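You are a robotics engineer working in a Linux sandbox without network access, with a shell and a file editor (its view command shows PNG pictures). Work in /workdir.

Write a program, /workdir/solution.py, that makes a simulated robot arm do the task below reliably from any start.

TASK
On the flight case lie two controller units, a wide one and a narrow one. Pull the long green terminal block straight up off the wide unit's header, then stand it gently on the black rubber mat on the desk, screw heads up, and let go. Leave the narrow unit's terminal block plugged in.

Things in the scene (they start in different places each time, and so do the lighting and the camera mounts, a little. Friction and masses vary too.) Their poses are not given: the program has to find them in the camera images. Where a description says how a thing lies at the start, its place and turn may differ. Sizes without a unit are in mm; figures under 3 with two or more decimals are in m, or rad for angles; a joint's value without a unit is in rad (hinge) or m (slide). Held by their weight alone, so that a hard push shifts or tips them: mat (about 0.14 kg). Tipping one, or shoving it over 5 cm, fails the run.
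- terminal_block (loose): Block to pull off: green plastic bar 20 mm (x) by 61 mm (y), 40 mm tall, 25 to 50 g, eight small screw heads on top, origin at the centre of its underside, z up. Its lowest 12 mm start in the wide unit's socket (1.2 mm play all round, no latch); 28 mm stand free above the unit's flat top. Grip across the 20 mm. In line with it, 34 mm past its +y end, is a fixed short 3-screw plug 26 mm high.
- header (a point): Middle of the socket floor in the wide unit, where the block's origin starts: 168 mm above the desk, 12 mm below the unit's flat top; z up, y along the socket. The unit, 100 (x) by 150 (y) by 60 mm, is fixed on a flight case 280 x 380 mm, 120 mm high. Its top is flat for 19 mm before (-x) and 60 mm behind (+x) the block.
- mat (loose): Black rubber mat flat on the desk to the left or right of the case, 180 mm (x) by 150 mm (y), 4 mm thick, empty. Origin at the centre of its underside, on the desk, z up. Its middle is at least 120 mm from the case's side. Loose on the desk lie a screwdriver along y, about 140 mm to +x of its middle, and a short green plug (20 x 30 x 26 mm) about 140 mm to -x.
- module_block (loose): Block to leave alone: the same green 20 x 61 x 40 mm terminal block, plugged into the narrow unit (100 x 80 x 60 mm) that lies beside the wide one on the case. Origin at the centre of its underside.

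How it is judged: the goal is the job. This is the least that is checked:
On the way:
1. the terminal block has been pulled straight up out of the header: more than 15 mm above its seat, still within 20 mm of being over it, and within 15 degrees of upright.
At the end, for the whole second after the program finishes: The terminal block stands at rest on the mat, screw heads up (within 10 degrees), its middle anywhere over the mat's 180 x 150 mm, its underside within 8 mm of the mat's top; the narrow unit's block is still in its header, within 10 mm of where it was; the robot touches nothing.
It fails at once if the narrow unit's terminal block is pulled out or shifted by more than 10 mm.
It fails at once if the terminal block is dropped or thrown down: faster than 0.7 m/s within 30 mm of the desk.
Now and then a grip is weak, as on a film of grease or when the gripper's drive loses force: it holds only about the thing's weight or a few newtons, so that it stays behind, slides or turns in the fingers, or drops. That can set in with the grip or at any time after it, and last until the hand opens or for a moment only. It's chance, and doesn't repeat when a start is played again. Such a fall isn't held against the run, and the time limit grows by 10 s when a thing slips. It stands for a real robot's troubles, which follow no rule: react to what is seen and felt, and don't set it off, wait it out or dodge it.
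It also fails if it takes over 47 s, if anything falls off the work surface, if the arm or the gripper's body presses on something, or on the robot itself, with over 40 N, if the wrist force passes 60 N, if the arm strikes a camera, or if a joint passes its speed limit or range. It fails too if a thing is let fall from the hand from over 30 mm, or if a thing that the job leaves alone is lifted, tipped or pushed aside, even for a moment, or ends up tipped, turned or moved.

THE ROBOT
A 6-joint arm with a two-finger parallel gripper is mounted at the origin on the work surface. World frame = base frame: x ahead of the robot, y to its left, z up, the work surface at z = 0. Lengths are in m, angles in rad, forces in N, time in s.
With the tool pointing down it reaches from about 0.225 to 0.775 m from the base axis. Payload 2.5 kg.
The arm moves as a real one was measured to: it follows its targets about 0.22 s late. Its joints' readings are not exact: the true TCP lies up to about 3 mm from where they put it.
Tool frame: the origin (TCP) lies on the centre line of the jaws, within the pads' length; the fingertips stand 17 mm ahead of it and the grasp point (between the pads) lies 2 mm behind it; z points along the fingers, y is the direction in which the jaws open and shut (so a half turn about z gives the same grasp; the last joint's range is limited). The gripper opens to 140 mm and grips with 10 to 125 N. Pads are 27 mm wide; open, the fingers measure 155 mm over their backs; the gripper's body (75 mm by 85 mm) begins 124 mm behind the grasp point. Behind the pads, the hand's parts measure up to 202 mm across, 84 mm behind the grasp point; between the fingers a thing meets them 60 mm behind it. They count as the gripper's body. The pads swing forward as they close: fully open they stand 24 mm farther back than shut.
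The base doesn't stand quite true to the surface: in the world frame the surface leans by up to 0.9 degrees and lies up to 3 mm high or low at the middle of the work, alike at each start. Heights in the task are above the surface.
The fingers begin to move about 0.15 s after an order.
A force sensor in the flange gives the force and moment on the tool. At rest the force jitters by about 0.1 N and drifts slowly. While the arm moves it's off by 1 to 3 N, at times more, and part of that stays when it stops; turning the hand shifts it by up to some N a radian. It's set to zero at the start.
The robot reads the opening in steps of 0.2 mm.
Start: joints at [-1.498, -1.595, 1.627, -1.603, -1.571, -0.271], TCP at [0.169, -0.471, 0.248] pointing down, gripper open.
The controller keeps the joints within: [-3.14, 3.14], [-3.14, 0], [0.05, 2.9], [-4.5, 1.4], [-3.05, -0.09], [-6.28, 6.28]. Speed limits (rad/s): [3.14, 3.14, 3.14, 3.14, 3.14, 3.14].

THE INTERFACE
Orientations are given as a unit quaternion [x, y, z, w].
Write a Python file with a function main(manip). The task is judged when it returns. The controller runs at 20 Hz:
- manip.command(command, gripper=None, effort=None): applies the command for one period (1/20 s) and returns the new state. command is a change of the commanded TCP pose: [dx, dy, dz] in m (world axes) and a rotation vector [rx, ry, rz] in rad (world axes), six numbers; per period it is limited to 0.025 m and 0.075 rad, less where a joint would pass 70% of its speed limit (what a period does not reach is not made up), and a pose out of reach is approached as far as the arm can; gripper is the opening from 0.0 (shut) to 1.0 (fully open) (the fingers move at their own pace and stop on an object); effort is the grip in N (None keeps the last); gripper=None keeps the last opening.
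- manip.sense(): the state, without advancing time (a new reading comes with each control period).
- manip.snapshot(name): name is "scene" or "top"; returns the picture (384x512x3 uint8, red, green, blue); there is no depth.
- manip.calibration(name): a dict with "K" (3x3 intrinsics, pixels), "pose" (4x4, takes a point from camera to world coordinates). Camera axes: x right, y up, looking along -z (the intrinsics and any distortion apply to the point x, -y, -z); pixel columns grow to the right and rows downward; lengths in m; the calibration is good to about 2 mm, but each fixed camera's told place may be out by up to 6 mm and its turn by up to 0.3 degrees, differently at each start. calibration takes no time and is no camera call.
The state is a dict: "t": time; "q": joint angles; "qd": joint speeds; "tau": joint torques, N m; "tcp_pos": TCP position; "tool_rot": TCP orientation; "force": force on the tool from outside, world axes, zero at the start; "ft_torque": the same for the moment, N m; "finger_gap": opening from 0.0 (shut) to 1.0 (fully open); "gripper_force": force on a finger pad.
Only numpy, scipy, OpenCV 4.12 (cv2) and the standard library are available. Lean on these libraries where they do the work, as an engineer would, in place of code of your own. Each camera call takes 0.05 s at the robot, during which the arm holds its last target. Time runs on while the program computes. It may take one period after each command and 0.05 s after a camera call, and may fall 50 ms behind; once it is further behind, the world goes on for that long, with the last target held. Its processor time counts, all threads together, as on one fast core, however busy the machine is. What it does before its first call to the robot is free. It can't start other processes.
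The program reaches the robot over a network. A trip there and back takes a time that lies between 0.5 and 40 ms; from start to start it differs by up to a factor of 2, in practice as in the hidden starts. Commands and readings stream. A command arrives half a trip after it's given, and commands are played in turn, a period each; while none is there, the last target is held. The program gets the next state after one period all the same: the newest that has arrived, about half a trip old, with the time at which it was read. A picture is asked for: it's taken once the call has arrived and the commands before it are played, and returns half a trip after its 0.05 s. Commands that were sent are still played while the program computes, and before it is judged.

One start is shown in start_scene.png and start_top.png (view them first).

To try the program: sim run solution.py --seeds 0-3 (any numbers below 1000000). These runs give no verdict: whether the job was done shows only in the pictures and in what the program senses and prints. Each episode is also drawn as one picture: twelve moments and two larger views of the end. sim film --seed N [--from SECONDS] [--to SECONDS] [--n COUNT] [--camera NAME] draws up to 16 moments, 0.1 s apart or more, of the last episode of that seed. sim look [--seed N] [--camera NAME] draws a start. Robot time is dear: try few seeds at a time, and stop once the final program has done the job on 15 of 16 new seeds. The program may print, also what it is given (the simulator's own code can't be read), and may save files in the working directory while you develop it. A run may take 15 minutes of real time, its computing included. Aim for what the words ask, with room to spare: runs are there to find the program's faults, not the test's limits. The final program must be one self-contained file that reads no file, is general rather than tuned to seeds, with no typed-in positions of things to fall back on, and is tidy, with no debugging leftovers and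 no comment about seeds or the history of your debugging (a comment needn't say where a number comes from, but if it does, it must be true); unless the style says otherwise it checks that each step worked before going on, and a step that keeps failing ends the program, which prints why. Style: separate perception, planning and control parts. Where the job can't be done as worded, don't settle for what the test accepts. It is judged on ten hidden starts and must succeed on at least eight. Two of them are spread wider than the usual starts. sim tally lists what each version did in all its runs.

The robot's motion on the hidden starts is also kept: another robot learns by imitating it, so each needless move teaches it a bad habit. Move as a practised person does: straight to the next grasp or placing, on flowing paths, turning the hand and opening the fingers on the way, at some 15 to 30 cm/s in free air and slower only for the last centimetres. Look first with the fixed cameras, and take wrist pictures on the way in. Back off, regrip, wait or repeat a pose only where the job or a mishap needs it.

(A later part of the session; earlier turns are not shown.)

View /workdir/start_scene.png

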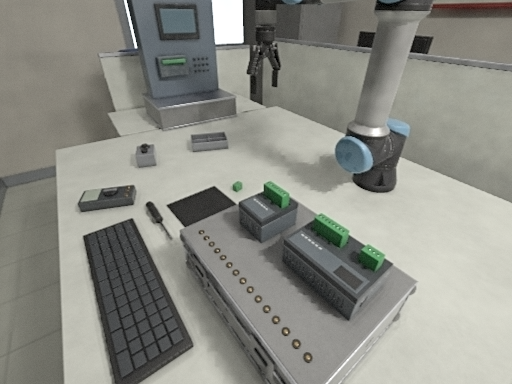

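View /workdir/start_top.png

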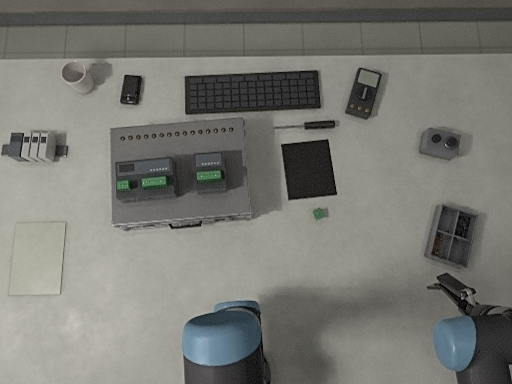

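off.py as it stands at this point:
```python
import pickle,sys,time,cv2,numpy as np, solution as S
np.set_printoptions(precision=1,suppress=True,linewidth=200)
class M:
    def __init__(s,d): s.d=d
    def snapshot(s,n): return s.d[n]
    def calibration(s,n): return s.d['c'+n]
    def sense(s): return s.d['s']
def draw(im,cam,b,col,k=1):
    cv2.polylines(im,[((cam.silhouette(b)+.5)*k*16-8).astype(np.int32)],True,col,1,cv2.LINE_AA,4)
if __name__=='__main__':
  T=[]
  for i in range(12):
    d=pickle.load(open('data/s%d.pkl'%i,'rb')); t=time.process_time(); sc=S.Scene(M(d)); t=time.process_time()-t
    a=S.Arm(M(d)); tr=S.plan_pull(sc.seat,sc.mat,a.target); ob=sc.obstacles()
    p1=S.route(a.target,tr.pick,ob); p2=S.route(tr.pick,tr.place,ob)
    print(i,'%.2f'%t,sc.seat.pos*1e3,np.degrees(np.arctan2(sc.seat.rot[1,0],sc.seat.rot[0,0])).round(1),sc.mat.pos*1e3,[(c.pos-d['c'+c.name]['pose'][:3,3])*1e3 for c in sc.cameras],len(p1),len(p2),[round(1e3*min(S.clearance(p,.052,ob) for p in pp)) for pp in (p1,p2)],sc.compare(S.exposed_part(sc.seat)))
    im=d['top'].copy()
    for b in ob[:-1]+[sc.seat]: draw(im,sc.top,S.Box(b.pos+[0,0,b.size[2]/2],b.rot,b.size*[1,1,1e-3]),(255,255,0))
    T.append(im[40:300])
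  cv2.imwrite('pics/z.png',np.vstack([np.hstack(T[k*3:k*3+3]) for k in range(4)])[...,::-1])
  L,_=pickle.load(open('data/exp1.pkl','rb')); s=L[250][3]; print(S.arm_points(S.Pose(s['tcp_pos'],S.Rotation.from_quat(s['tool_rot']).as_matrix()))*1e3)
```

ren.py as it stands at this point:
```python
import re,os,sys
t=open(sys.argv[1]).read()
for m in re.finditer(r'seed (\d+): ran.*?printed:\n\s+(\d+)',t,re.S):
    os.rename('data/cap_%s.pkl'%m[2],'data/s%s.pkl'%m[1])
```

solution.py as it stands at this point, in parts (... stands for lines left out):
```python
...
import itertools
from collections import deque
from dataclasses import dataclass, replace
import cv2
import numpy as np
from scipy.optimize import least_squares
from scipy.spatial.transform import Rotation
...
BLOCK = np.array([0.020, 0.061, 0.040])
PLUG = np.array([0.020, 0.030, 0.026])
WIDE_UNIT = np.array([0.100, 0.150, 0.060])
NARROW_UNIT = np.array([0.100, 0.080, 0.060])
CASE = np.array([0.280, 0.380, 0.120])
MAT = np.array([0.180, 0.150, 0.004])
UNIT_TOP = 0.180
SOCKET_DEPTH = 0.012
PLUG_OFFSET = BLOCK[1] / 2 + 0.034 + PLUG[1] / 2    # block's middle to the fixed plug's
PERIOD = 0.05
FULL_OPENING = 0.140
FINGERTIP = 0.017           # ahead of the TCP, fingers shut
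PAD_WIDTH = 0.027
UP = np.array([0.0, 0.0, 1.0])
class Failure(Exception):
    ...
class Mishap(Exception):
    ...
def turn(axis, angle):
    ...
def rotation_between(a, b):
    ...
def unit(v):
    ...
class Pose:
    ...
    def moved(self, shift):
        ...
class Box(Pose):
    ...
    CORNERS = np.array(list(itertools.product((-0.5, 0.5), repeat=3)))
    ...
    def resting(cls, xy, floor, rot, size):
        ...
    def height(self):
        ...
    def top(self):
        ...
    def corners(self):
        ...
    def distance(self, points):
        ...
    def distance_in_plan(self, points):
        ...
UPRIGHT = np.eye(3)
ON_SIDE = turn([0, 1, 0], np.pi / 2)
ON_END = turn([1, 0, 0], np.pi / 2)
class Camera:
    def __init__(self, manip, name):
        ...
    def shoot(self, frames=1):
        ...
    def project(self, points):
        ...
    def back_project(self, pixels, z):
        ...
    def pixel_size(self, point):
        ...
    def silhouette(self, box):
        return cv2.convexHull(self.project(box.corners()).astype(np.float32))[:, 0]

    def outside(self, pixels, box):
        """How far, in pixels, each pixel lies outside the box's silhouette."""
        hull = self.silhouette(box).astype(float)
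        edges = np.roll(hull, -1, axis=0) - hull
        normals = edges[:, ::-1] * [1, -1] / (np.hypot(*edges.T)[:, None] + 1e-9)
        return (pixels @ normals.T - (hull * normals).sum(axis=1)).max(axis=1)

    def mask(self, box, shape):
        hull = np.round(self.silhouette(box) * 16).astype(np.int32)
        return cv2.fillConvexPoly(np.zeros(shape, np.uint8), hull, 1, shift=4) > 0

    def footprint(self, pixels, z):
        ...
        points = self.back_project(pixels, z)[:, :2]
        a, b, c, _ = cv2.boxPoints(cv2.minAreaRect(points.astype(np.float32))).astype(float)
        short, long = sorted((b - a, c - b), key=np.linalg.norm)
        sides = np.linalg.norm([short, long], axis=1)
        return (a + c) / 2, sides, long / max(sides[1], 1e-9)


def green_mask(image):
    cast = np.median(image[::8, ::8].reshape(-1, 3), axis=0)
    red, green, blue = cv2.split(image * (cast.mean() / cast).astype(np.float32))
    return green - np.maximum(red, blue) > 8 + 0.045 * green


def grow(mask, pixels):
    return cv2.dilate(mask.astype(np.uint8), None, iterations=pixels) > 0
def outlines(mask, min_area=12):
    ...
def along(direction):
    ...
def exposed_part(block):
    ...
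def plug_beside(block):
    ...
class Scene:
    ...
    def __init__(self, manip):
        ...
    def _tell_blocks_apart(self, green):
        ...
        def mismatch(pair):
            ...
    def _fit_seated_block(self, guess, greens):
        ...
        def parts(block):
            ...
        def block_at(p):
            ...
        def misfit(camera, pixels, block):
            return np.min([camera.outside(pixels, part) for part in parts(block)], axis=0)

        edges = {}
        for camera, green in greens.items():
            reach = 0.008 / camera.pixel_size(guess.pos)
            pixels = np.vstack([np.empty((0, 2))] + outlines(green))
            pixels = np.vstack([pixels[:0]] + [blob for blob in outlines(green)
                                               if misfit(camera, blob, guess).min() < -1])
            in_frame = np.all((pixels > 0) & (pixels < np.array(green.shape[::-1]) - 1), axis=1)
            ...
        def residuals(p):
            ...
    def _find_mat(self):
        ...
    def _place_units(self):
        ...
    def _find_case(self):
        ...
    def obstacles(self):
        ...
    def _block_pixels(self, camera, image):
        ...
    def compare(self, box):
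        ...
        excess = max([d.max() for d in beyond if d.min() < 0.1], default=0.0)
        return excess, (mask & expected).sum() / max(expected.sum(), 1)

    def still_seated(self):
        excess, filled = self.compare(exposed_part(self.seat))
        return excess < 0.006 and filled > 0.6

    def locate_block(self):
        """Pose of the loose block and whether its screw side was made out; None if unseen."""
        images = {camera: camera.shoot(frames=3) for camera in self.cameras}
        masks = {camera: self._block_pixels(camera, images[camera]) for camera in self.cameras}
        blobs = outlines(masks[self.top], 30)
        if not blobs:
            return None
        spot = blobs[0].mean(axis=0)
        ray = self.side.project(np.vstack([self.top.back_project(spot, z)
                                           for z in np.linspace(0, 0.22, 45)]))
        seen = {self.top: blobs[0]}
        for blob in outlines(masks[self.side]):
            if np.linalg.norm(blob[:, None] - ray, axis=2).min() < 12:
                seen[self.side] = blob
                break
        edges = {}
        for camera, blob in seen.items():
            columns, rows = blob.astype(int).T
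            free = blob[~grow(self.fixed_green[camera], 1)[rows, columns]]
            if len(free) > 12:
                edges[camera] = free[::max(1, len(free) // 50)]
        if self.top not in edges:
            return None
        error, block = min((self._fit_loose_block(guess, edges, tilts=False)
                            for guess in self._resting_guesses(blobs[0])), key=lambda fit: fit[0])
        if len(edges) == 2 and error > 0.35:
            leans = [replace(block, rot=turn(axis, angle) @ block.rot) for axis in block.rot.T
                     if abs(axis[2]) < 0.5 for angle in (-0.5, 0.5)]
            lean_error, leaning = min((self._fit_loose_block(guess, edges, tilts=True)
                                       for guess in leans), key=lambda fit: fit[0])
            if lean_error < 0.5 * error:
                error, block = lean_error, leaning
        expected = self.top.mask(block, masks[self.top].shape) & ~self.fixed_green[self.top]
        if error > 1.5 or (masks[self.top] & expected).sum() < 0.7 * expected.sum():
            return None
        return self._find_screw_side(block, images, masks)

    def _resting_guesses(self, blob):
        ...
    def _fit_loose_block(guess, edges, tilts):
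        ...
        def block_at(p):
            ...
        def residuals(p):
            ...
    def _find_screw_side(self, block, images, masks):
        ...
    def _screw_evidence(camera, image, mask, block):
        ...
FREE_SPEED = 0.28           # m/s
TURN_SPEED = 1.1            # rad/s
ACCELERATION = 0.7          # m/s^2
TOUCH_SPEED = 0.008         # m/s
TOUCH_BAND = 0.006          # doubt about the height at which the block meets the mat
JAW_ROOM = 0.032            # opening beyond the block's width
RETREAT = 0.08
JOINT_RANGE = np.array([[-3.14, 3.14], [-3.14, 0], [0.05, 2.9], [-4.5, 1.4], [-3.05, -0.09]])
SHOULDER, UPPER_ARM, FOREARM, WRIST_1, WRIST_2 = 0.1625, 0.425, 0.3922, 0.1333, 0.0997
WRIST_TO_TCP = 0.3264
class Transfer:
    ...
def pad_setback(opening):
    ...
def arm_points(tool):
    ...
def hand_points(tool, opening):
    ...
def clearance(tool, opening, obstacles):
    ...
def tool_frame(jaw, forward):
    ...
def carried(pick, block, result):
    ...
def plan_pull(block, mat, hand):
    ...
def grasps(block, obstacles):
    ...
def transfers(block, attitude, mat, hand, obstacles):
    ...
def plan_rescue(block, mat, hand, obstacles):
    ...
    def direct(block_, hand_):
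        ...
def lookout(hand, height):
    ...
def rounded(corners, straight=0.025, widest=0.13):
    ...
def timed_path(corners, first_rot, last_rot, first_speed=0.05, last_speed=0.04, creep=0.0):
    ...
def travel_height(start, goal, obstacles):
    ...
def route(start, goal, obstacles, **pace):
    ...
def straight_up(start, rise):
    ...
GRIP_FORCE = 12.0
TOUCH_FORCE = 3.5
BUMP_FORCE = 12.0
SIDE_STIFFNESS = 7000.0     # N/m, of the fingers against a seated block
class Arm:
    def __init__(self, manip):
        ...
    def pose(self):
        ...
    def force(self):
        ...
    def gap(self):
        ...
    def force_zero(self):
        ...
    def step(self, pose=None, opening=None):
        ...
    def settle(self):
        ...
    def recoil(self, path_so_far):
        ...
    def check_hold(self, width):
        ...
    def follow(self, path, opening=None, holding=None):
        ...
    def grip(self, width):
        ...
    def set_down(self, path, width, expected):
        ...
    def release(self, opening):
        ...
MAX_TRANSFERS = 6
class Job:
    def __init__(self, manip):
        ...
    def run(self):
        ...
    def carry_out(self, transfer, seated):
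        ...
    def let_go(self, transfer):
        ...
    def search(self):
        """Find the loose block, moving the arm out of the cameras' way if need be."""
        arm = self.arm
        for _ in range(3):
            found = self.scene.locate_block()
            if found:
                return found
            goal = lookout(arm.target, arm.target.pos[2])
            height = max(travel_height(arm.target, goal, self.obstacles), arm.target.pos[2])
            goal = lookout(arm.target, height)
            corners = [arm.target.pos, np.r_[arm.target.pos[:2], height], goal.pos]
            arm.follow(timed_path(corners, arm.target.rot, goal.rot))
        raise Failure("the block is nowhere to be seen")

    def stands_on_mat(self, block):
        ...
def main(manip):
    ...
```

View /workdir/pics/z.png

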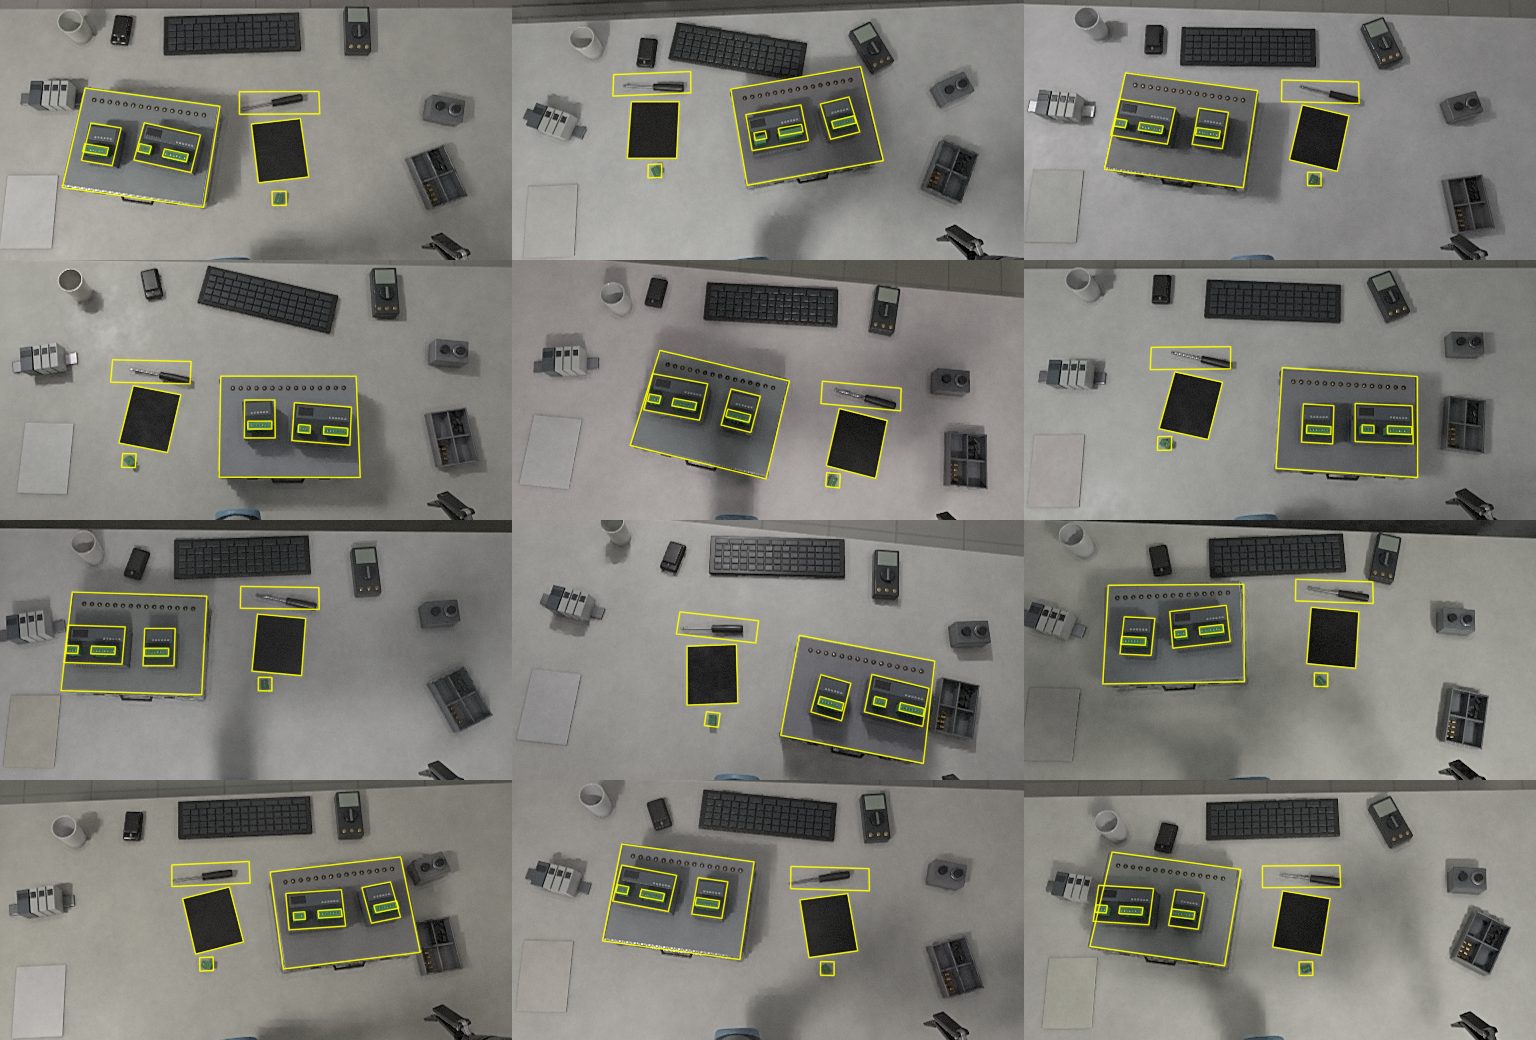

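```bash
cd /workdir; python3 - <<'E'
t=open('solution.py').read()
t=t.replace("""        return cv2.convexHull(self.project(box.corners()).astype(np.float32))[:, 0]
""","""        pixels = self.project(box.corners())
        return pixels[cv2.convexHull(pixels.astype(np.float32), returnPoints=False)[:, 0]]
""").replace("self.silhouette(box).astype(float)","self.silhouette(box)")
t=t.replace("""            pixels = np.vstack([np.empty((0, 2))] + outlines(green))
            pixels = np.vstack([pixels[:0]] + [blob for blob in outlines(green)
                                               if misfit(camera, blob, guess).min() < -1])
""","""            near = [blob for blob in outlines(green)
                    if np.median(misfit(camera, blob, guess)) < 1.5 * reach]
            pixels = np.vstack([np.empty((0, 2))] + near)
""")
open('solution.py','w').write(t)
E
OMP_NUM_THREADS=1 python3 off.py | head -12
cat > gm.py <<'E'
import pickle,cv2,numpy as np, solution as S
from off import *
T=[]
for i in range(12):
    d=pickle.load(open('data/s%d.pkl'%i,'rb')); sc=S.Scene(M(d))
    for cam in sc.cameras:
        im=cv2.resize(d[cam.name],None,fx=4,fy=4,interpolation=cv2.INTER_NEAREST)
        for b in S.outlines(S.green_mask(d[cam.name].astype(np.float32))):
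            for q in b: cv2.circle(im,tuple((q*4+2).astype(int)),1,(255,0,0),-1)
        for b in (S.exposed_part(sc.seat),S.plug_beside(sc.seat)): draw(im,cam,b,(255,255,0),4)
        c=cam.project(sc.seat.pos+[0,.02,0]).astype(int);im=cv2.copyMakeBorder(im,200,200,200,200,0); T.append(im[c[1]*4+70:c[1]*4+330,c[0]*4:c[0]*4+400])
cv2.imwrite('pics/z.png',np.vstack([np.hstack(T[k*4:k*4+4]) for k in range(6)])[...,::-1])
for i,(x,y) in ((8,(270,215)),(6,(377,275))):
    d=pickle.load(open('data/s%d.pkl'%i,'rb')); print(np.median(d['scene'].reshape(-1,3),0)); print(d['scene'][y-10:y+22:2,x].T)
E
python3 gm.py
```

View /workdir/pics/z.png

```text
0 0.07 [454.9 143.8 190.5] -13.2 [ 506.  -129.4    2. ] [array([-6. , -1.4, -1.5]), array([ 4. ,  0.9, -2. ])] 63 47 [15, 17] (np.float64(0.001373212965373431), np.float64(0.777319587628866))
1 0.06 [ 516.2 -102.2  186.5] 9.6 [592.4 305.6   2. ] [array([ 3. , -3.3,  0.4]), array([-2.1,  2.3,  1.7])] 50 57 [11, 13] (np.float64(0.001971408878083879), np.float64(0.9203539823008849))
2 0.06 [521.7 283.1 186.2] -8.1 [ 551.8 -179.3    2. ] [array([-6.6,  0.1, -1.1]), array([ 4. , -0.1,  2.8])] 74 61 [10, 13] (np.float64(0.0022163729349670962), np.float64(0.9592511013215859))
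3 0.06 [ 405.2 -231.7  187.4] -3.2 [454.5 292.2   2. ] [array([-1.8,  1.6, -1.5]), array([ 1.4, -1.3,  2. ])] 38 65 [12, 14] (np.float64(0.0038707052088004096), np.float64(0.9947089947089947))
4 0.06 [463.7 175.1 187. ] -5.8 [ 433.9 -316.2    2. ] [array([-4.1, -1.9, -0.5]), array([2.6, 1.2, 1.6])] 65 63 [11, 14] (np.float64(-0.0008963918887768665), np.float64(0.5891181988742964))
5 0.05 [ 408.7 -349.1  188.2] -4.0 [521.1 211.3   2. ] [array([ 0.2, -1.4,  0.4]), array([-0.2,  1.2, -0.7])] 33 68 [12, 15] (np.float64(0.002334902618638263), np.float64(0.8541666666666666))
6 0.06 [528.5 334.5 187.7] -0.5 [ 598.8 -127.5    2. ] [array([3.2, 1.2, 1.4]), array([-1.9, -0.7, -0.5])] 77 61 [12, 15] (np.float64(-0.00010583126716381277), np.float64(0.5879396984924623))
7 0.06 [ 407.3 -398.7  187.9] -7.4 [474.7 134.2   2. ] [array([-3. ,  1. , -0.6]), array([ 2.6, -0.8,  0.6])] 32 66 [12, 15] (np.float64(0.0012100182425884441), np.float64(0.8378378378378378))
8 0.09 [570.7 116.5 190.9] 7.6 [ 613.9 -229.6    2. ] [array([-2.4, -1.5, -1.4]), array([ 1.5,  1. , -2.5])] 65 52 [15, 18] (np.float64(0.0042731050039742325), np.float64(0.22240802675585283))
9 0.06 [ 510.6 -238.4  188.3] 2.3 [553.2  84.    2. ] [array([-6. ,  2.1, -2.1]), array([ 4.6, -1.6,  1.2])] 44 51 [13, 15] (np.float64(0.004242121782214545), np.float64(0.8769230769230769))
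10 0.06 [536.3 245.4 187. ] -9.2 [ 503.  -245.2    2. ] [array([-3.6,  1.5,  0.8]), array([ 2.2, -0.9,  0.7])] 72 63 [11, 14] (np.float64(2.5563554078448462e-05), np.float64(0.7354368932038835))
11 0.06 [526.  354.  186.3] -3.1 [ 531.9 -101.6    2. ] [array([ 1.9, -1.4,  0.3]), array([-1.1,  0.8,  1.8])] 78 60 [11, 13] (np.float64(0.000608207514740818), np.float64(0.8357862122385747))
[121. 122. 116.]
[[191 198 255 199 186  52  56  60  56  60  51 104 111 112 120 131]
 [201 212 255 216 205  70  73  75  69  72  60 109 113 113 121 133]
 [186 197 255 199 186  52  57  60  56  60  50 102 109 110 118 129]]
[122. 120. 117.]
[[181 166 162 178 175 238 165 164 168 141  41  41  40  36  39  29]
 [180 168 171 193 191 252 181 184 192 166  64  62  60  55  57  45]
 [175 160 157 173 171 235 161 161 166 141  41  42  42  38  41  31]]
```

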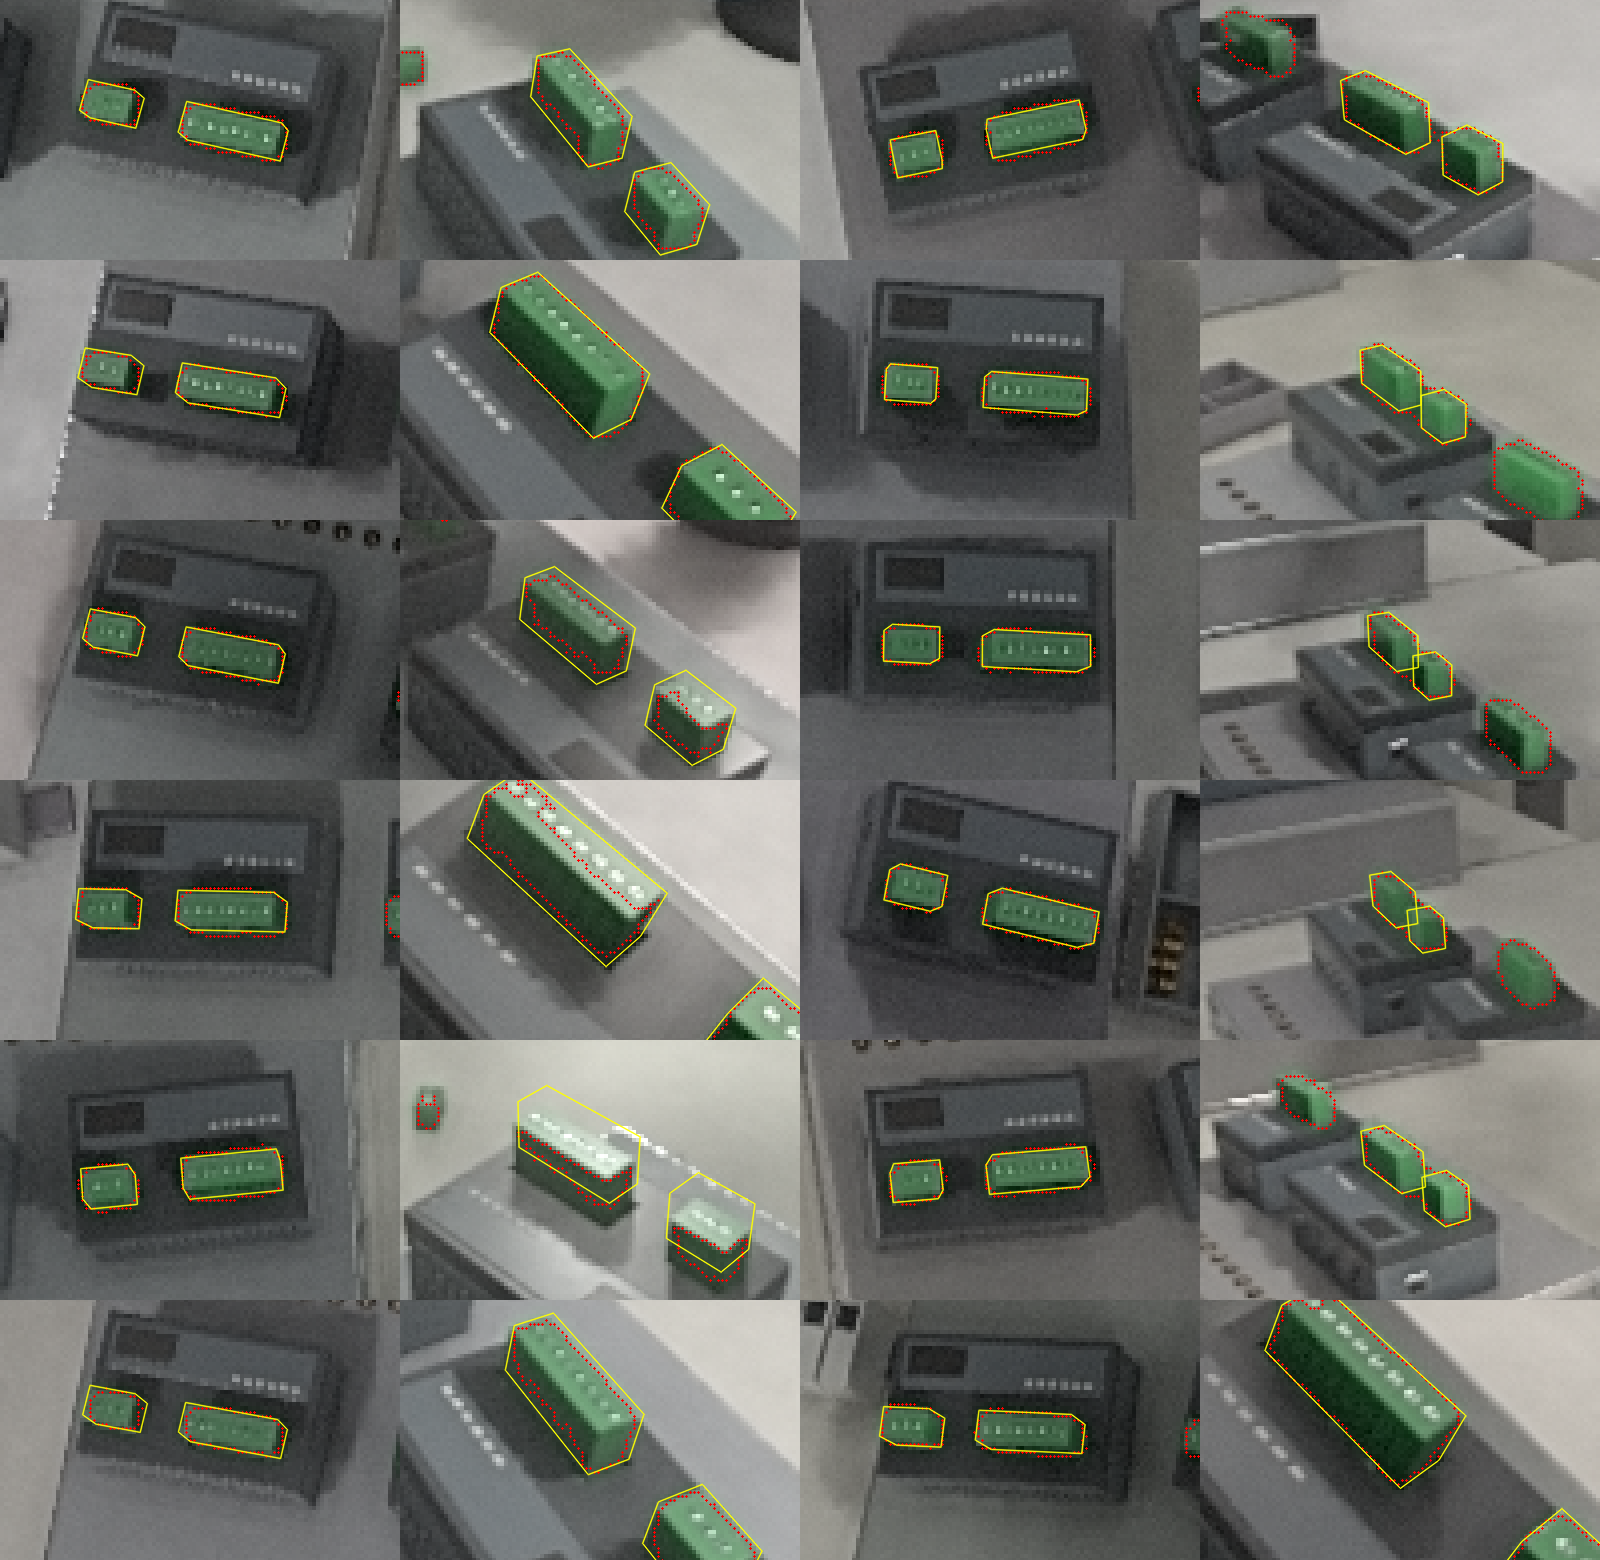

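```bash
cd /workdir; python3 - <<'E'
t=open('solution.py').read()
t=t.replace("""    return green - np.maximum(red, blue) > 8 + 0.045 * green
""","""    excess = cv2.GaussianBlur(green - np.maximum(red, blue), (3, 3), 0.6)
    nearby, around = (cv2.dilate(excess, None, iterations=n) for n in (2, 7))
    return (excess > np.maximum(6.0, 0.33 * nearby)) & (around > 14)
""").replace("def green_mask(image):\n",'def green_mask(image):\n    """Green pixels; the threshold follows the local colour strength, which glare washes out."""\n')
open('solution.py','w').write(t)
E
OMP_NUM_THREADS=1 python3 off.py | head -12; python3 gm.py >/dev/null
```

View /workdir/pics/z.png

```text
0 0.06 [456.6 144.4 191.5] -13.2 [ 507.8 -128.4    2. ] [array([-4.1, -0.5, -1.6]), array([ 2.7,  0.3, -3.2])] 63 47 [16, 19] (np.float64(0.0029536680523840537), np.float64(0.9734693877551021))
1 0.06 [ 516.6 -101.4  187.3] 9.6 [593.1 306.6   2. ] [array([ 3.8, -2.2, -0.1]), array([-2.7,  1.5,  0.9])] 51 57 [12, 14] (np.float64(0.004668681812798552), np.float64(0.9941690962099126))
2 0.06 [522.1 283.3 186.9] -8.2 [ 552.5 -179.1    2. ] [array([-5.7,  0.2, -2. ]), array([ 3.4, -0.1,  2.5])] 74 61 [11, 14] (np.float64(0.0037454354916277373), np.float64(0.9966996699669967))
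3 0.05 [ 406.  -230.5  188.2] -3.0 [455.3 292.9   2. ] [array([-1. ,  2.3, -1.5]), array([ 0.8, -1.9,  1. ])] 38 65 [12, 15] (np.float64(0.0075907495143068835), np.float64(0.9949494949494949))
4 0.05 [466.5 176.6 188.5] -5.9 [ 437.2 -314.2    2. ] [array([-0.7,  0. , -0.4]), array([ 0.5, -0. , -0.3])] 65 63 [13, 15] (np.float64(0.00107784350539756), np.float64(0.9372693726937269))
5 0.06 [ 409.5 -348.5  189.1] -3.4 [522.3 211.6   2. ] [array([ 1.4, -1.1,  0.6]), array([-1.2,  0.9, -2.2])] 34 68 [13, 16] (np.float64(0.007073473685830794), np.float64(0.9863945578231292))
6 0.05 [528.7 334.2 189.1] -0.8 [ 599.9 -126.8    2. ] [array([4.4, 1.9, 0.8]), array([-2.6, -1.1, -1.7])] 77 61 [13, 16] (np.float64(0.0018666475736511623), np.float64(0.9708973322554567))
7 0.05 [ 407.8 -397.3  188.4] -7.3 [475.3 134.5   2. ] [array([-2.3,  1.3, -1.1]), array([ 2. , -1.1,  0.2])] 32 66 [13, 15] (np.float64(0.0034280530612799797), np.float64(0.9821428571428571))
8 0.06 [575.5 119.7 186.4] 9.2 [ 616.8 -227.4    2. ] [array([ 0.4,  0.7, -1.4]), array([-0.3, -0.4,  2.8])] 65 52 [11, 13] (np.float64(0.0007770324808948829), np.float64(0.6632996632996633))
9 0.05 [ 510.7 -238.5  189.4] 2.3 [553.6  83.8   2. ] [array([-5.4,  2. , -2.9]), array([ 4.1, -1.5,  0.2])] 44 51 [14, 16] (np.float64(0.006121408404078559), np.float64(0.9601990049751243))
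10 0.05 [537.4 245.6 187. ] -8.6 [ 504.2 -244.9    2. ] [array([-2.3,  1.8,  0.2]), array([ 1.4, -1.1,  1. ])] 72 63 [11, 14] (np.float64(0.0017764700808628976), np.float64(0.9738805970149254))
11 0.06 [526.1 353.9 187.2] -3.3 [ 533.  -101.2    2. ] [array([ 3.2, -1. , -0.5]), array([-1.8,  0.6,  1.2])] 78 60 [11, 14] (np.float64(0.0020395871511916853), np.float64(0.985179407176287))
```

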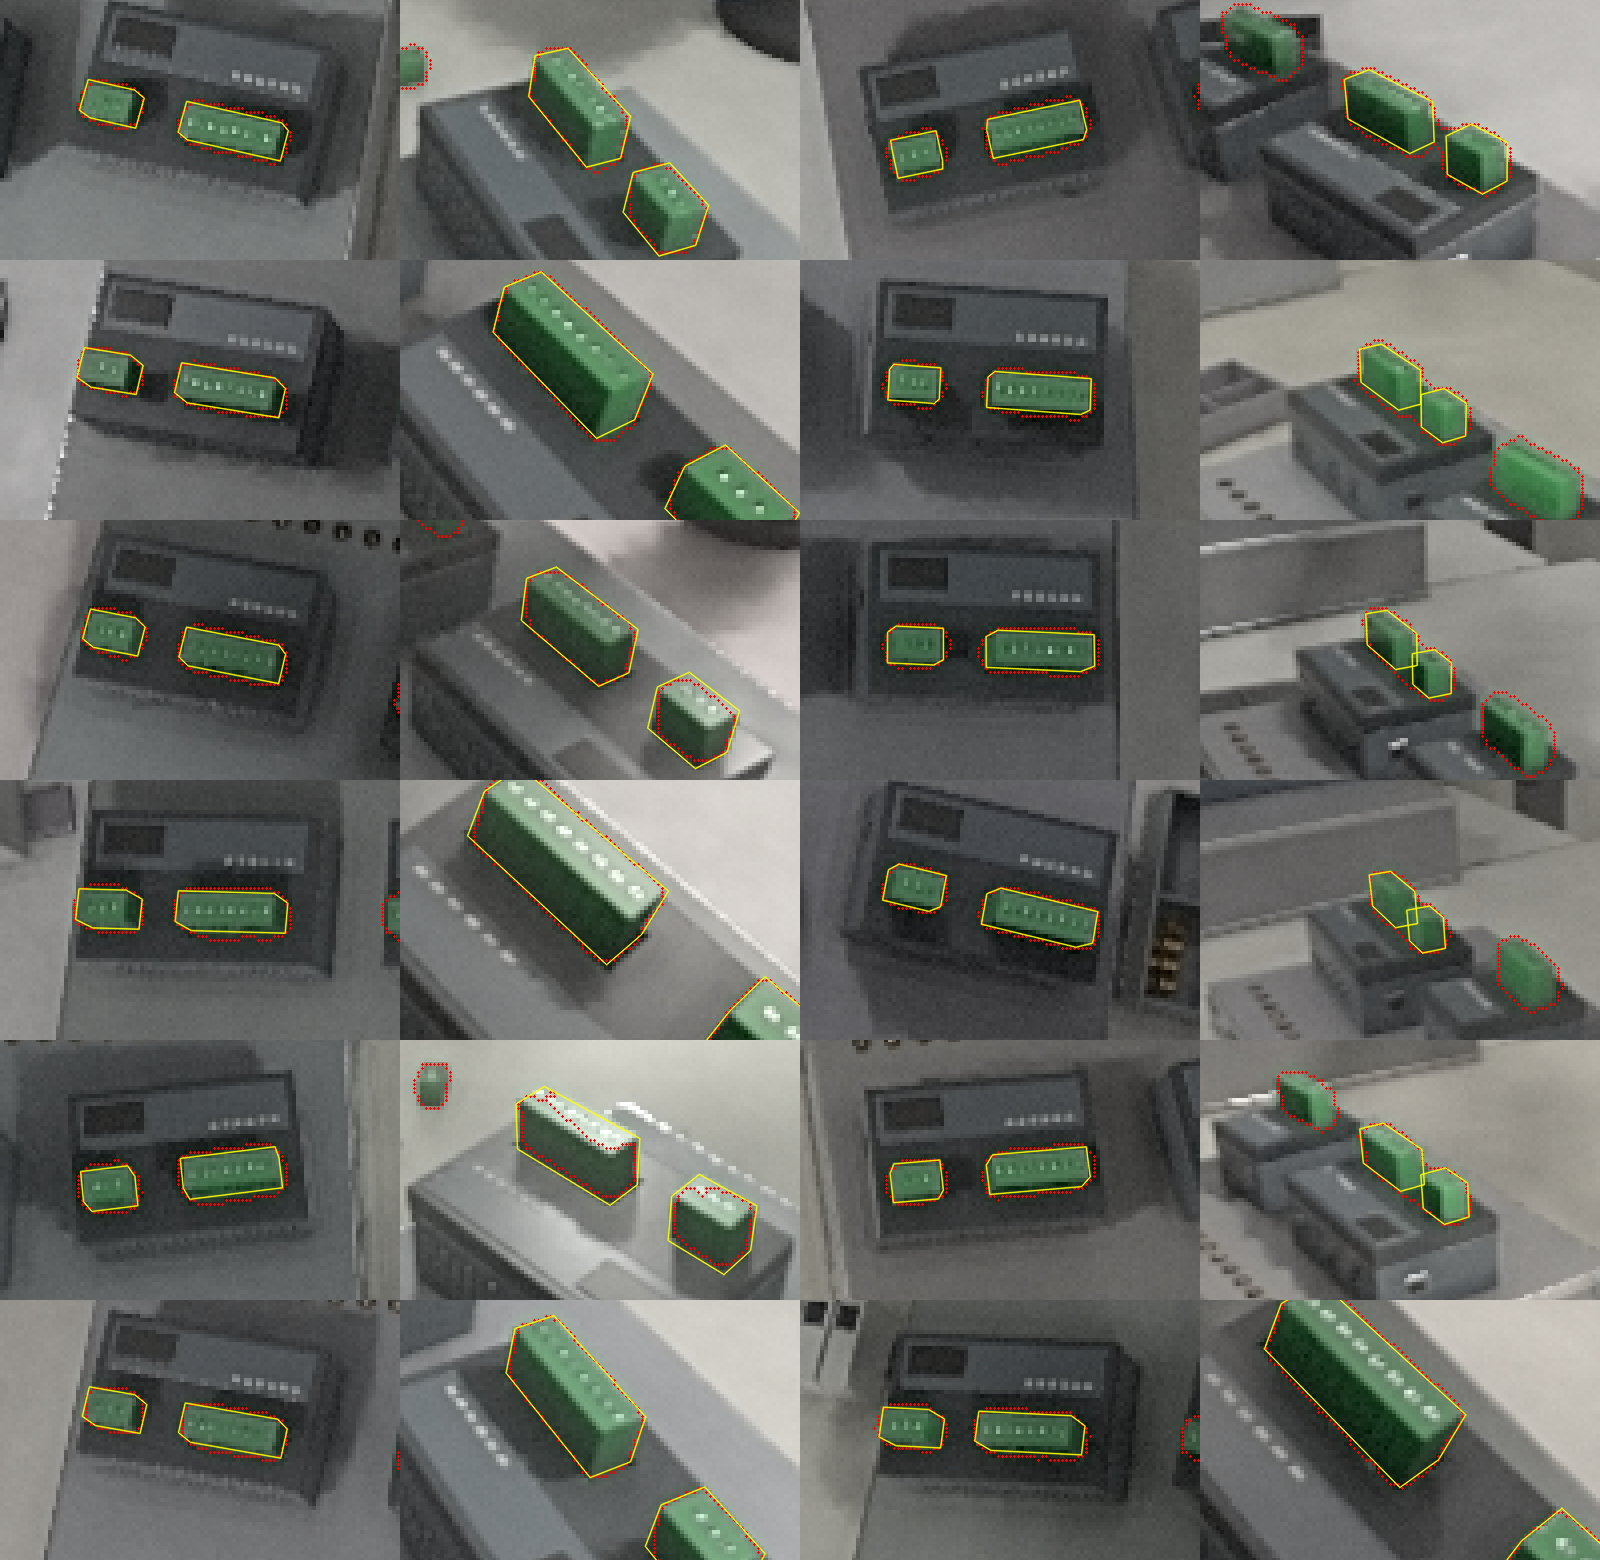

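```bash
cd /workdir; cat > rec_tail.py <<'E'

# ---- development recorder
import pickle as _pk
class _Rec:
    def __init__(s,m): s.m=m; s.L=[]; s.I=[]; s.C={n:m.calibration(n) for n in ('top','scene')}; s.hook=None
    def sense(s): return s.m.sense()
    def calibration(s,n): return s.C[n]
    def snapshot(s,n):
        im=s.m.snapshot(n); s.I.append((s.m.sense()['t'],n,im)); return im
    def command(s,c,g=None,e=None):
        if s.hook: g=s.hook(s,g)
        st=s.m.command(c,g,e); s.L.append((np.array(c),g,st)); return st
def _wrap(cls,name,fmt):
    f=getattr(cls,name)
    def g(self,*a,**k):
        r=f(self,*a,**k); print('  ',name,fmt(self,a,r)); return r
    setattr(cls,name,g)
np.set_printoptions(precision=1,suppress=True,linewidth=200)
_wrap(Arm,'set_down',lambda s,a,r:'t=%.1f dz=%s'%(s.state['t'],None if r is None else round((r-a[2].pos[2])*1e3,1)))
_wrap(Arm,'grip',lambda s,a,r:'t=%.1f gap=%.1f'%(s.state['t'],s.gap*1e3))
_wrap(Scene,'compare',lambda s,a,r:'excess %.1f filled %.2f'%(r[0]*1e3,r[1]))
_wrap(Scene,'locate_block',lambda s,a,r:r and '%s x%s y%s z%s %s'%(r[0].pos*1e3,*r[0].rot.T,r[1]))
_wrap(Job,'carry_out',lambda s,a,r:'%s trim %s'%(r,s.trim*1e3))
_main=main
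HOOK=None
def main(m):
    r=_Rec(m); r.hook=HOOK and HOOK()
    try: _main(r)
    finally:
        k=int(r.I[0][2].astype(int).sum()); print('KEY',k)
        _pk.dump((r.L,r.I,r.C),open('/workdir/data/run_%d.pkl'%k,'wb'))
E
cat > go.sh <<'E'
#!/bin/bash
# go.sh seeds [extra]
cat solution.py rec_tail.py $2 > dev.py
sim run dev.py --seeds $1 > last.log
python3 - <<'P'
import re,os
t=open('last.log').read()
for b in re.split(r'(?=^seed \d+: )',t,flags=re.M):
    m=re.match(r'seed (\d+)',b); k=re.search(r'KEY (\d+)',b)
    if m and k and os.path.exists('data/run_%s.pkl'%k[1]): os.rename('data/run_%s.pkl'%k[1],'data/r%s.pkl'%m[1])
P
grep -v -e KEY -e printed: last.log | sed 's/(forces smoothed.*limit)//'
E
cat > show.py <<'E'
import pickle,sys,numpy as np
np.set_printoptions(precision=1,suppress=True,linewidth=200)
L,I,C=pickle.load(open('data/r%s.pkl'%sys.argv[1],'rb')); a,b=map(float,sys.argv[2:4]); n=int(sys.argv[4]) if len(sys.argv)>4 else 1
p=None
for k,(c,g,s) in enumerate(L):
    v=0 if p is None else np.linalg.norm(s['tcp_pos']-p)*20; p=s['tcp_pos']
    if a<=s['t']<=b and k%n==0: print('%.2f'%s['t'],s['tcp_pos']*1e3,'v %.0f'%(v*1e3),s['force'],'gap %.1f gf %.1f'%(s['finger_gap']*140,s['gripper_force']))
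E
chmod +x go.sh; ./go.sh 0-5; python3 show.py 0 2.6 12
```

```text
seed 0: ran (9.42 s, 0.07 s of it while the program computed)
  peaks : {'wrist_N': 19.77, 'joint_speed': 0.36}
       grip t=3.9 gap=19.4
       set_down t=7.0 dz=5.0
       compare excess 8.6 filled 0.91
       carry_out True trim [0. 0. 0.]
    done: the block stands on the mat
seed 1: ran (10.87 s, 0.07 s of it while the program computed)
  peaks : {'wrist_N': 3.99, 'joint_speed': 0.24}
       grip t=3.3 gap=19.4
       set_down t=8.5 dz=None
       compare excess 7.7 filled 0.65
       carry_out True trim [0. 0. 0.]
    done: the block stands on the mat
seed 2: ran (11.12 s, 0.07 s of it while the program computed)
  peaks : {'wrist_N': 14.83, 'joint_speed': 0.33}
       grip t=4.5 gap=19.4
       set_down t=8.7 dz=1.2
       compare excess 7.8 filled 0.91
       carry_out True trim [-1.3  0.2  0. ]
    done: the block stands on the mat
seed 3: ran (10.02 s, 0.07 s of it while the program computed)
  peaks : {'wrist_N': 19.48, 'joint_speed': 0.35}
       grip t=2.7 gap=19.4
       set_down t=7.6 dz=-2.6
       compare excess 4.9 filled 0.93
       carry_out True trim [0. 0. 0.]
    done: the block stands on the mat
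seed 4: ran (10.66 s, 0.05 s of it while the program computed)
  peaks : {'wrist_N': 18.96, 'joint_speed': 0.34}
       grip t=4.2 gap=19.5
       set_down t=8.3 dz=3.4
       compare excess 6.2 filled 0.75
       carry_out True trim [ 3.1 -0.3  0. ]
    done: the block stands on the mat
seed 5: ran (9.81 s, 0.05 s of it while the program computed)
  peaks : {'wrist_N': 16.9, 'joint_speed': 0.37}
       grip t=2.5 gap=19.4
       set_down t=7.4 dz=-1.4
       compare excess 3.6 filled 0.93
       carry_out True trim [0. 0. 0.]
    done: the block stands on the mat
seed 0 drawn, picture: /workdir/pics/film_22_0.png
seed 1 drawn, picture: /workdir/pics/film_22_1.png
seed 2 drawn, picture: /workdir/pics/film_22_2.png
seed 3 drawn, picture: /workdir/pics/film_22_3.png
seed 4 drawn, picture: /workdir/pics/film_22_4.png
seed 5 drawn, picture: /workdir/pics/film_22_5.png
6 run
2.62 [404.5  28.9 270.5] v 276 [ 4.1 -2.8 -0.4] gap 51.9 gf 0.0
2.67 [410.3  41.4 270.6] v 276 [ 4.3 -1.8 -0.3] gap 51.9 gf 0.0
2.73 [416.2  53.9 270.5] v 276 [ 4.5 -2.  -1.2] gap 51.9 gf 0.0
2.77 [422.   66.3 270. ] v 276 [ 4.7 -1.8 -1.1] gap 51.9 gf 0.0
2.83 [427.8  78.7 268.9] v 274 [ 4.1 -2.   0.6] gap 51.9 gf 0.0
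2.88 [433.4  90.8 267.2] v 268 [ 5.  -2.4  0. ] gap 51.9 gf 0.0
2.92 [438.6 102.1 264.7] v 255 [ 5.7 -2.1 -0.1] gap 51.9 gf 0.0
2.98 [443.3 112.4 261.4] v 234 [ 5.  -1.6  0.2] gap 51.9 gf 0.0
3.02 [447.1 121.1 257.3] v 209 [ 5.  -2.4  1.2] gap 51.9 gf 0.0
3.08 [450.2 128.1 252.3] v 182 [ 5.1 -0.9  0.7] gap 51.9 gf 0.0
3.12 [452.4 133.4 246.7] v 159 [ 4.9 -1.8 -0.4] gap 51.9 gf 0.0
3.17 [453.9 137.1 241. ] v 139 [ 4.5 -1.8 -0.3] gap 51.9 gf 0.0
3.23 [454.8 139.6 235.5] v 124 [ 4.7 -2.7  0.6] gap 51.9 gf 0.0
3.27 [455.5 141.3 230.3] v 109 [ 4.6 -1.8  0.3] gap 51.9 gf 0.0
3.33 [455.9 142.4 225.8] v 94 [ 5.  -2.6 -0.4] gap 51.9 gf 0.0
3.38 [456.1 143.1 221.7] v 83 [ 4.2 -2.7 -0.4] gap 51.9 gf 0.0
3.42 [456.3 143.5 218.3] v 69 [ 4.2 -2.4 -0.4] gap 51.9 gf 0.0
3.48 [456.3 143.8 215.8] v 51 [ 4.3 -1.9 -0.1] gap 51.9 gf 0.0
3.52 [456.4 144.  214. ] v 36 [ 4.6 -1.9 -0.5] gap 47.1 gf 0.0
3.58 [456.5 144.1 212.8] v 24 [ 4.2 -2.1 -0.4] gap 42.2 gf 0.0
3.62 [456.5 144.2 212. ] v 17 [ 4.3 -2.5 -0.7] gap 37.2 gf 0.0
3.67 [456.5 144.3 211.5] v 10 [ 4.3 -2.1 -0.4] gap 32.2 gf 0.0
3.73 [456.5 144.3 211.1] v 7 [ 4.1 -2.4 -0.4] gap 27.1 gf 0.0
3.77 [456.5 144.3 210.9] v 4 [ 4.4 -2.4 -0.3] gap 22.2 gf 0.0
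3.83 [456.6 144.3 210.9] v 1 [ 2.7 -2.7  4.4] gap 19.4 gf 13.0
3.88 [456.5 144.4 210.9] v 0 [ 2.5 -2.8  4.4] gap 19.4 gf 13.0
3.92 [456.6 144.4 210.9] v 0 [ 2.1 -2.7  5. ] gap 19.4 gf 13.0
3.98 [456.6 144.3 210.9] v 0 [ 2.2 -2.8  5.4] gap 19.4 gf 13.0
4.03 [456.5 144.4 210.9] v 2 [ 3.9 -2.2 -0.6] gap 19.4 gf 12.5
4.08 [456.4 144.4 211.5] v 10 [ 4.5 -2.3 -0.8] gap 19.4 gf 12.5
4.12 [456.4 144.4 212.8] v 28 [ 4.7 -2.9 -1.1] gap 19.4 gf 12.5
4.17 [456.5 144.4 215.1] v 45 [ 4.4 -2.3 -1.2] gap 19.4 gf 12.5
4.22 [456.5 144.4 218.1] v 61 [ 4.9 -2.7 -1.1] gap 19.4 gf 12.5
4.28 [456.5 144.3 222.1] v 80 [ 4.5 -2.2 -1.2] gap 19.4 gf 12.5
4.33 [456.6 144.1 227. ] v 98 [ 3.6 -1.8 -1.6] gap 19.4 gf 12.5
4.38 [456.9 143.3 232.6] v 112 [ 4.  -1.1 -0.9] gap 19.4 gf 12.5
4.42 [457.3 141.3 238.4] v 124 [ 4.1 -1.  -0.9] gap 19.4 gf 12.5
4.47 [458.1 137.7 244.2] v 138 [ 4.6 -0.3 -1.1] gap 19.4 gf 12.5
4.53 [459.2 132.2 249.8] v 158 [ 4.5 -0.4 -0.5] gap 19.4 gf 12.5
4.58 [460.8 124.8 254.9] v 183 [ 4.3 -0.7 -1. ] gap 19.4 gf 12.5
4.62 [462.6 115.6 259.3] v 208 [ 4.8 -1.8 -0.3] gap 19.4 gf 12.5
4.67 [464.8 105.  263.1] v 228 [ 4.4 -1.8 -0.3] gap 19.4 gf 12.5
4.72 [467.1  93.4 266.1] v 244 [ 4.4 -1.5 -0.5] gap 19.4 gf 12.5
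4.78 [469.5  81.1 268.5] v 255 [ 3.9 -2.6  0. ] gap 19.4 gf 12.5
4.83 [472.   68.4 270.4] v 263 [ 4.7 -1.7 -1. ] gap 19.4 gf 12.5
4.88 [474.5  55.3 271.7] v 268 [ 4.5 -2.2 -0.6] gap 19.4 gf 12.5
4.92 [477.1  42.  272.6] v 271 [ 4.8 -1.4 -0.1] gap 19.4 gf 12.5
4.97 [479.6  28.5 273.2] v 274 [ 4.5 -2.5 -0.7] gap 19.4 gf 12.5
5.03 [482.2  15.  273.5] v 276 [ 4.8 -2.2 -0.2] gap 19.4 gf 12.5
5.08 [484.8   1.4 273.3] v 276 [ 4.4 -2.9 -1. ] gap 19.4 gf 12.5
5.12 [487.3 -12.1 272.4] v 277 [ 3.2 -2.2 -0.8] gap 19.4 gf 12.5
5.17 [489.9 -25.6 270.6] v 276 [ 3.9 -3.5 -0.4] gap 19.4 gf 12.5
5.22 [492.4 -38.8 267.9] v 274 [ 5.6 -2.9  0.2] gap 19.4 gf 12.5
5.28 [494.8 -51.6 264. ] v 271 [ 4.4 -3.  -0.1] gap 19.4 gf 12.5
5.33 [497.  -63.7 258.9] v 267 [ 4.1 -2.2 -0.8] gap 19.4 gf 12.5
5.38 [499.1 -75.  252.6] v 263 [ 4.5 -2.1  0.5] gap 19.4 gf 12.5
5.42 [501.  -85.4 244.9] v 261 [ 4.4 -2.8  0. ] gap 19.4 gf 12.5
5.47 [502.7 -94.7 236. ] v 260 [ 4.5 -2.8  0.5] gap 19.4 gf 12.5
5.53 [ 504.2 -102.8  225.8] v 261 [ 4.5 -3.3  1.3] gap 19.4 gf 12.5
5.58 [ 505.5 -109.6  214.6] v 263 [ 4.4 -2.7  0.7] gap 19.4 gf 12.5
5.62 [ 506.5 -115.1  202.6] v 266 [ 4.4 -2.5 -0.1] gap 19.4 gf 12.5
5.67 [ 507.3 -119.4  189.9] v 268 [ 5.1 -2.9  0.7] gap 19.4 gf 12.5
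5.72 [ 507.9 -122.6  176.8] v 270 [ 5.5 -3.5  1.1] gap 19.4 gf 12.5
5.78 [ 508.3 -124.9  163.4] v 272 [ 4.7 -3.4  0.1] gap 19.4 gf 12.5
5.83 [ 508.6 -126.4  149.9] v 272 [ 5.  -3.3 -0.1] gap 19.4 gf 12.5
5.88 [ 508.7 -127.3  136.7] v 265 [ 5.  -3.2 -0.2] gap 19.4 gf 12.5
5.92 [ 508.7 -127.9  124.2] v 250 [ 5.3 -2.3  0.2] gap 19.4 gf 12.5
5.97 [ 508.6 -128.3  112.8] v 229 [ 4.9 -2.6 -0.1] gap 19.4 gf 12.5
6.03 [ 508.5 -128.4  102.5] v 205 [ 4.4 -1.8 -0.3] gap 19.4 gf 12.5
6.08 [ 508.3 -128.5   93.5] v 180 [ 4.5 -1.6 -0.9] gap 19.4 gf 12.5
6.12 [ 508.2 -128.6   85.8] v 154 [ 4.5 -2.3 -0.9] gap 19.4 gf 12.5
6.17 [ 508.1 -128.6   79.2] v 132 [ 4.3 -2.4  0.1] gap 19.4 gf 12.5
6.22 [ 508.  -128.5   73.7] v 111 [ 4.  -3.3 -0.9] gap 19.4 gf 12.5
6.28 [ 507.9 -128.5   69.1] v 93 [ 4.2 -2.  -0.6] gap 19.4 gf 12.5
6.33 [ 507.8 -128.5   65.2] v 78 [ 4.1 -2.4  0.1] gap 19.4 gf 12.5
6.38 [ 507.8 -128.5   62. ] v 63 [ 5.2 -2.2 -0.7] gap 19.4 gf 12.5
6.42 [ 507.8 -128.5   59.4] v 54 [ 3.9 -2.4 -0.7] gap 19.4 gf 12.5
6.47 [ 507.7 -128.5   57.1] v 44 [ 4.2 -1.8  0. ] gap 19.4 gf 12.5
6.53 [ 507.8 -128.5   55.4] v 36 [ 4.2 -2.7 -0.6] gap 19.4 gf 12.5
6.58 [ 507.7 -128.5   53.8] v 30 [ 4.2 -2.2 -0.4] gap 19.4 gf 12.5
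6.62 [ 507.7 -128.5   52.6] v 25 [ 4.1 -2.2 -0.1] gap 19.4 gf 12.5
6.67 [ 507.7 -128.5   51.6] v 20 [ 4.4 -1.9 -0. ] gap 19.4 gf 12.5
6.72 [ 507.7 -128.5   50.8] v 17 [ 4.9 -2.  -0.2] gap 19.4 gf 12.5
6.78 [ 507.7 -128.5   50.1] v 14 [ 4.3 -2.2 -0.4] gap 19.4 gf 12.5
6.83 [ 507.7 -128.5   49.4] v 12 [ 4.5 -2.  -0.3] gap 19.4 gf 12.5
6.88 [ 507.7 -128.5   48.9] v 11 [ 4.2 -2.  -0.3] gap 19.4 gf 12.5
6.92 [ 507.7 -128.5   48.4] v 10 [ 4.2 -1.6 -0.2] gap 19.4 gf 12.5
6.97 [ 507.8 -128.5   48.1] v 7 [ 0.1  0.3 11.5] gap 19.4 gf 13.6
7.03 [ 507.8 -128.5   48. ] v 2 [-3.1  1.7 19.2] gap 19.4 gf 14.3
7.08 [ 507.9 -128.5   48. ] v 1 [-3.3  1.7 18.9] gap 19.4 gf 14.3
7.12 [ 507.8 -128.5   48.1] v 1 [-1.3  0.4 12.4] gap 19.4 gf 13.7
7.17 [ 507.8 -128.5   48.1] v 1 [ 0.4 -0.   7.7] gap 19.4 gf 13.3
7.22 [ 507.8 -128.5   48. ] v 2 [ 4.2 -1.9 -0. ] gap 29.3 gf 0.0
7.28 [ 507.8 -128.5   48.1] v 1 [ 4.5 -1.9 -0.3] gap 41.7 gf 0.0
7.33 [ 507.8 -128.5   48.1] v 1 [ 4.6 -2.   0. ] gap 51.3 gf 0.0
7.38 [ 507.7 -128.5   48.3] v 4 [ 4.9 -2.  -0.4] gap 51.9 gf 0.0
7.42 [ 507.7 -128.4   49. ] v 14 [ 4.3 -2.1 -0.9] gap 51.9 gf 0.0
7.47 [ 507.7 -128.4   50.4] v 28 [ 4.9 -2.2 -1. ] gap 51.9 gf 0.0
7.53 [ 507.7 -128.4   52.5] v 42 [ 5.  -1.9 -0.8] gap 51.9 gf 0.0
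7.58 [ 507.7 -128.4   55.4] v 58 [ 4.9 -1.8 -1.4] gap 51.9 gf 0.0
7.62 [ 507.7 -128.5   59.1] v 74 [ 4.5 -1.9 -1.9] gap 51.9 gf 0.0
7.67 [ 507.7 -128.5   63.7] v 92 [ 3.9 -2.  -1.3] gap 51.9 gf 0.0
7.72 [ 507.8 -128.5   69.4] v 113 [ 4.1 -1.8 -1.8] gap 51.9 gf 0.0
7.78 [ 507.9 -128.6   76. ] v 132 [ 4.5 -1.6 -0.9] gap 51.9 gf 0.0
7.83 [ 508.  -128.6   83. ] v 141 [ 4.5 -2.  -0.8] gap 51.9 gf 0.0
7.88 [ 508.1 -128.7   90.1] v 142 [ 4.7 -1.6 -0.1] gap 51.9 gf 0.0
7.92 [ 508.2 -128.7   96.8] v 134 [ 4.4 -1.7 -0.1] gap 51.9 gf 0.0
7.97 [ 508.2 -128.7  102.9] v 122 [ 4.1 -2.6 -0.2] gap 51.9 gf 0.0
8.03 [ 508.1 -128.7  108.4] v 109 [ 4.6 -2.1 -0.6] gap 51.9 gf 0.0
8.07 [ 508.1 -128.7  113.1] v 95 [ 4.9 -1.5 -0.5] gap 51.9 gf 0.0
```

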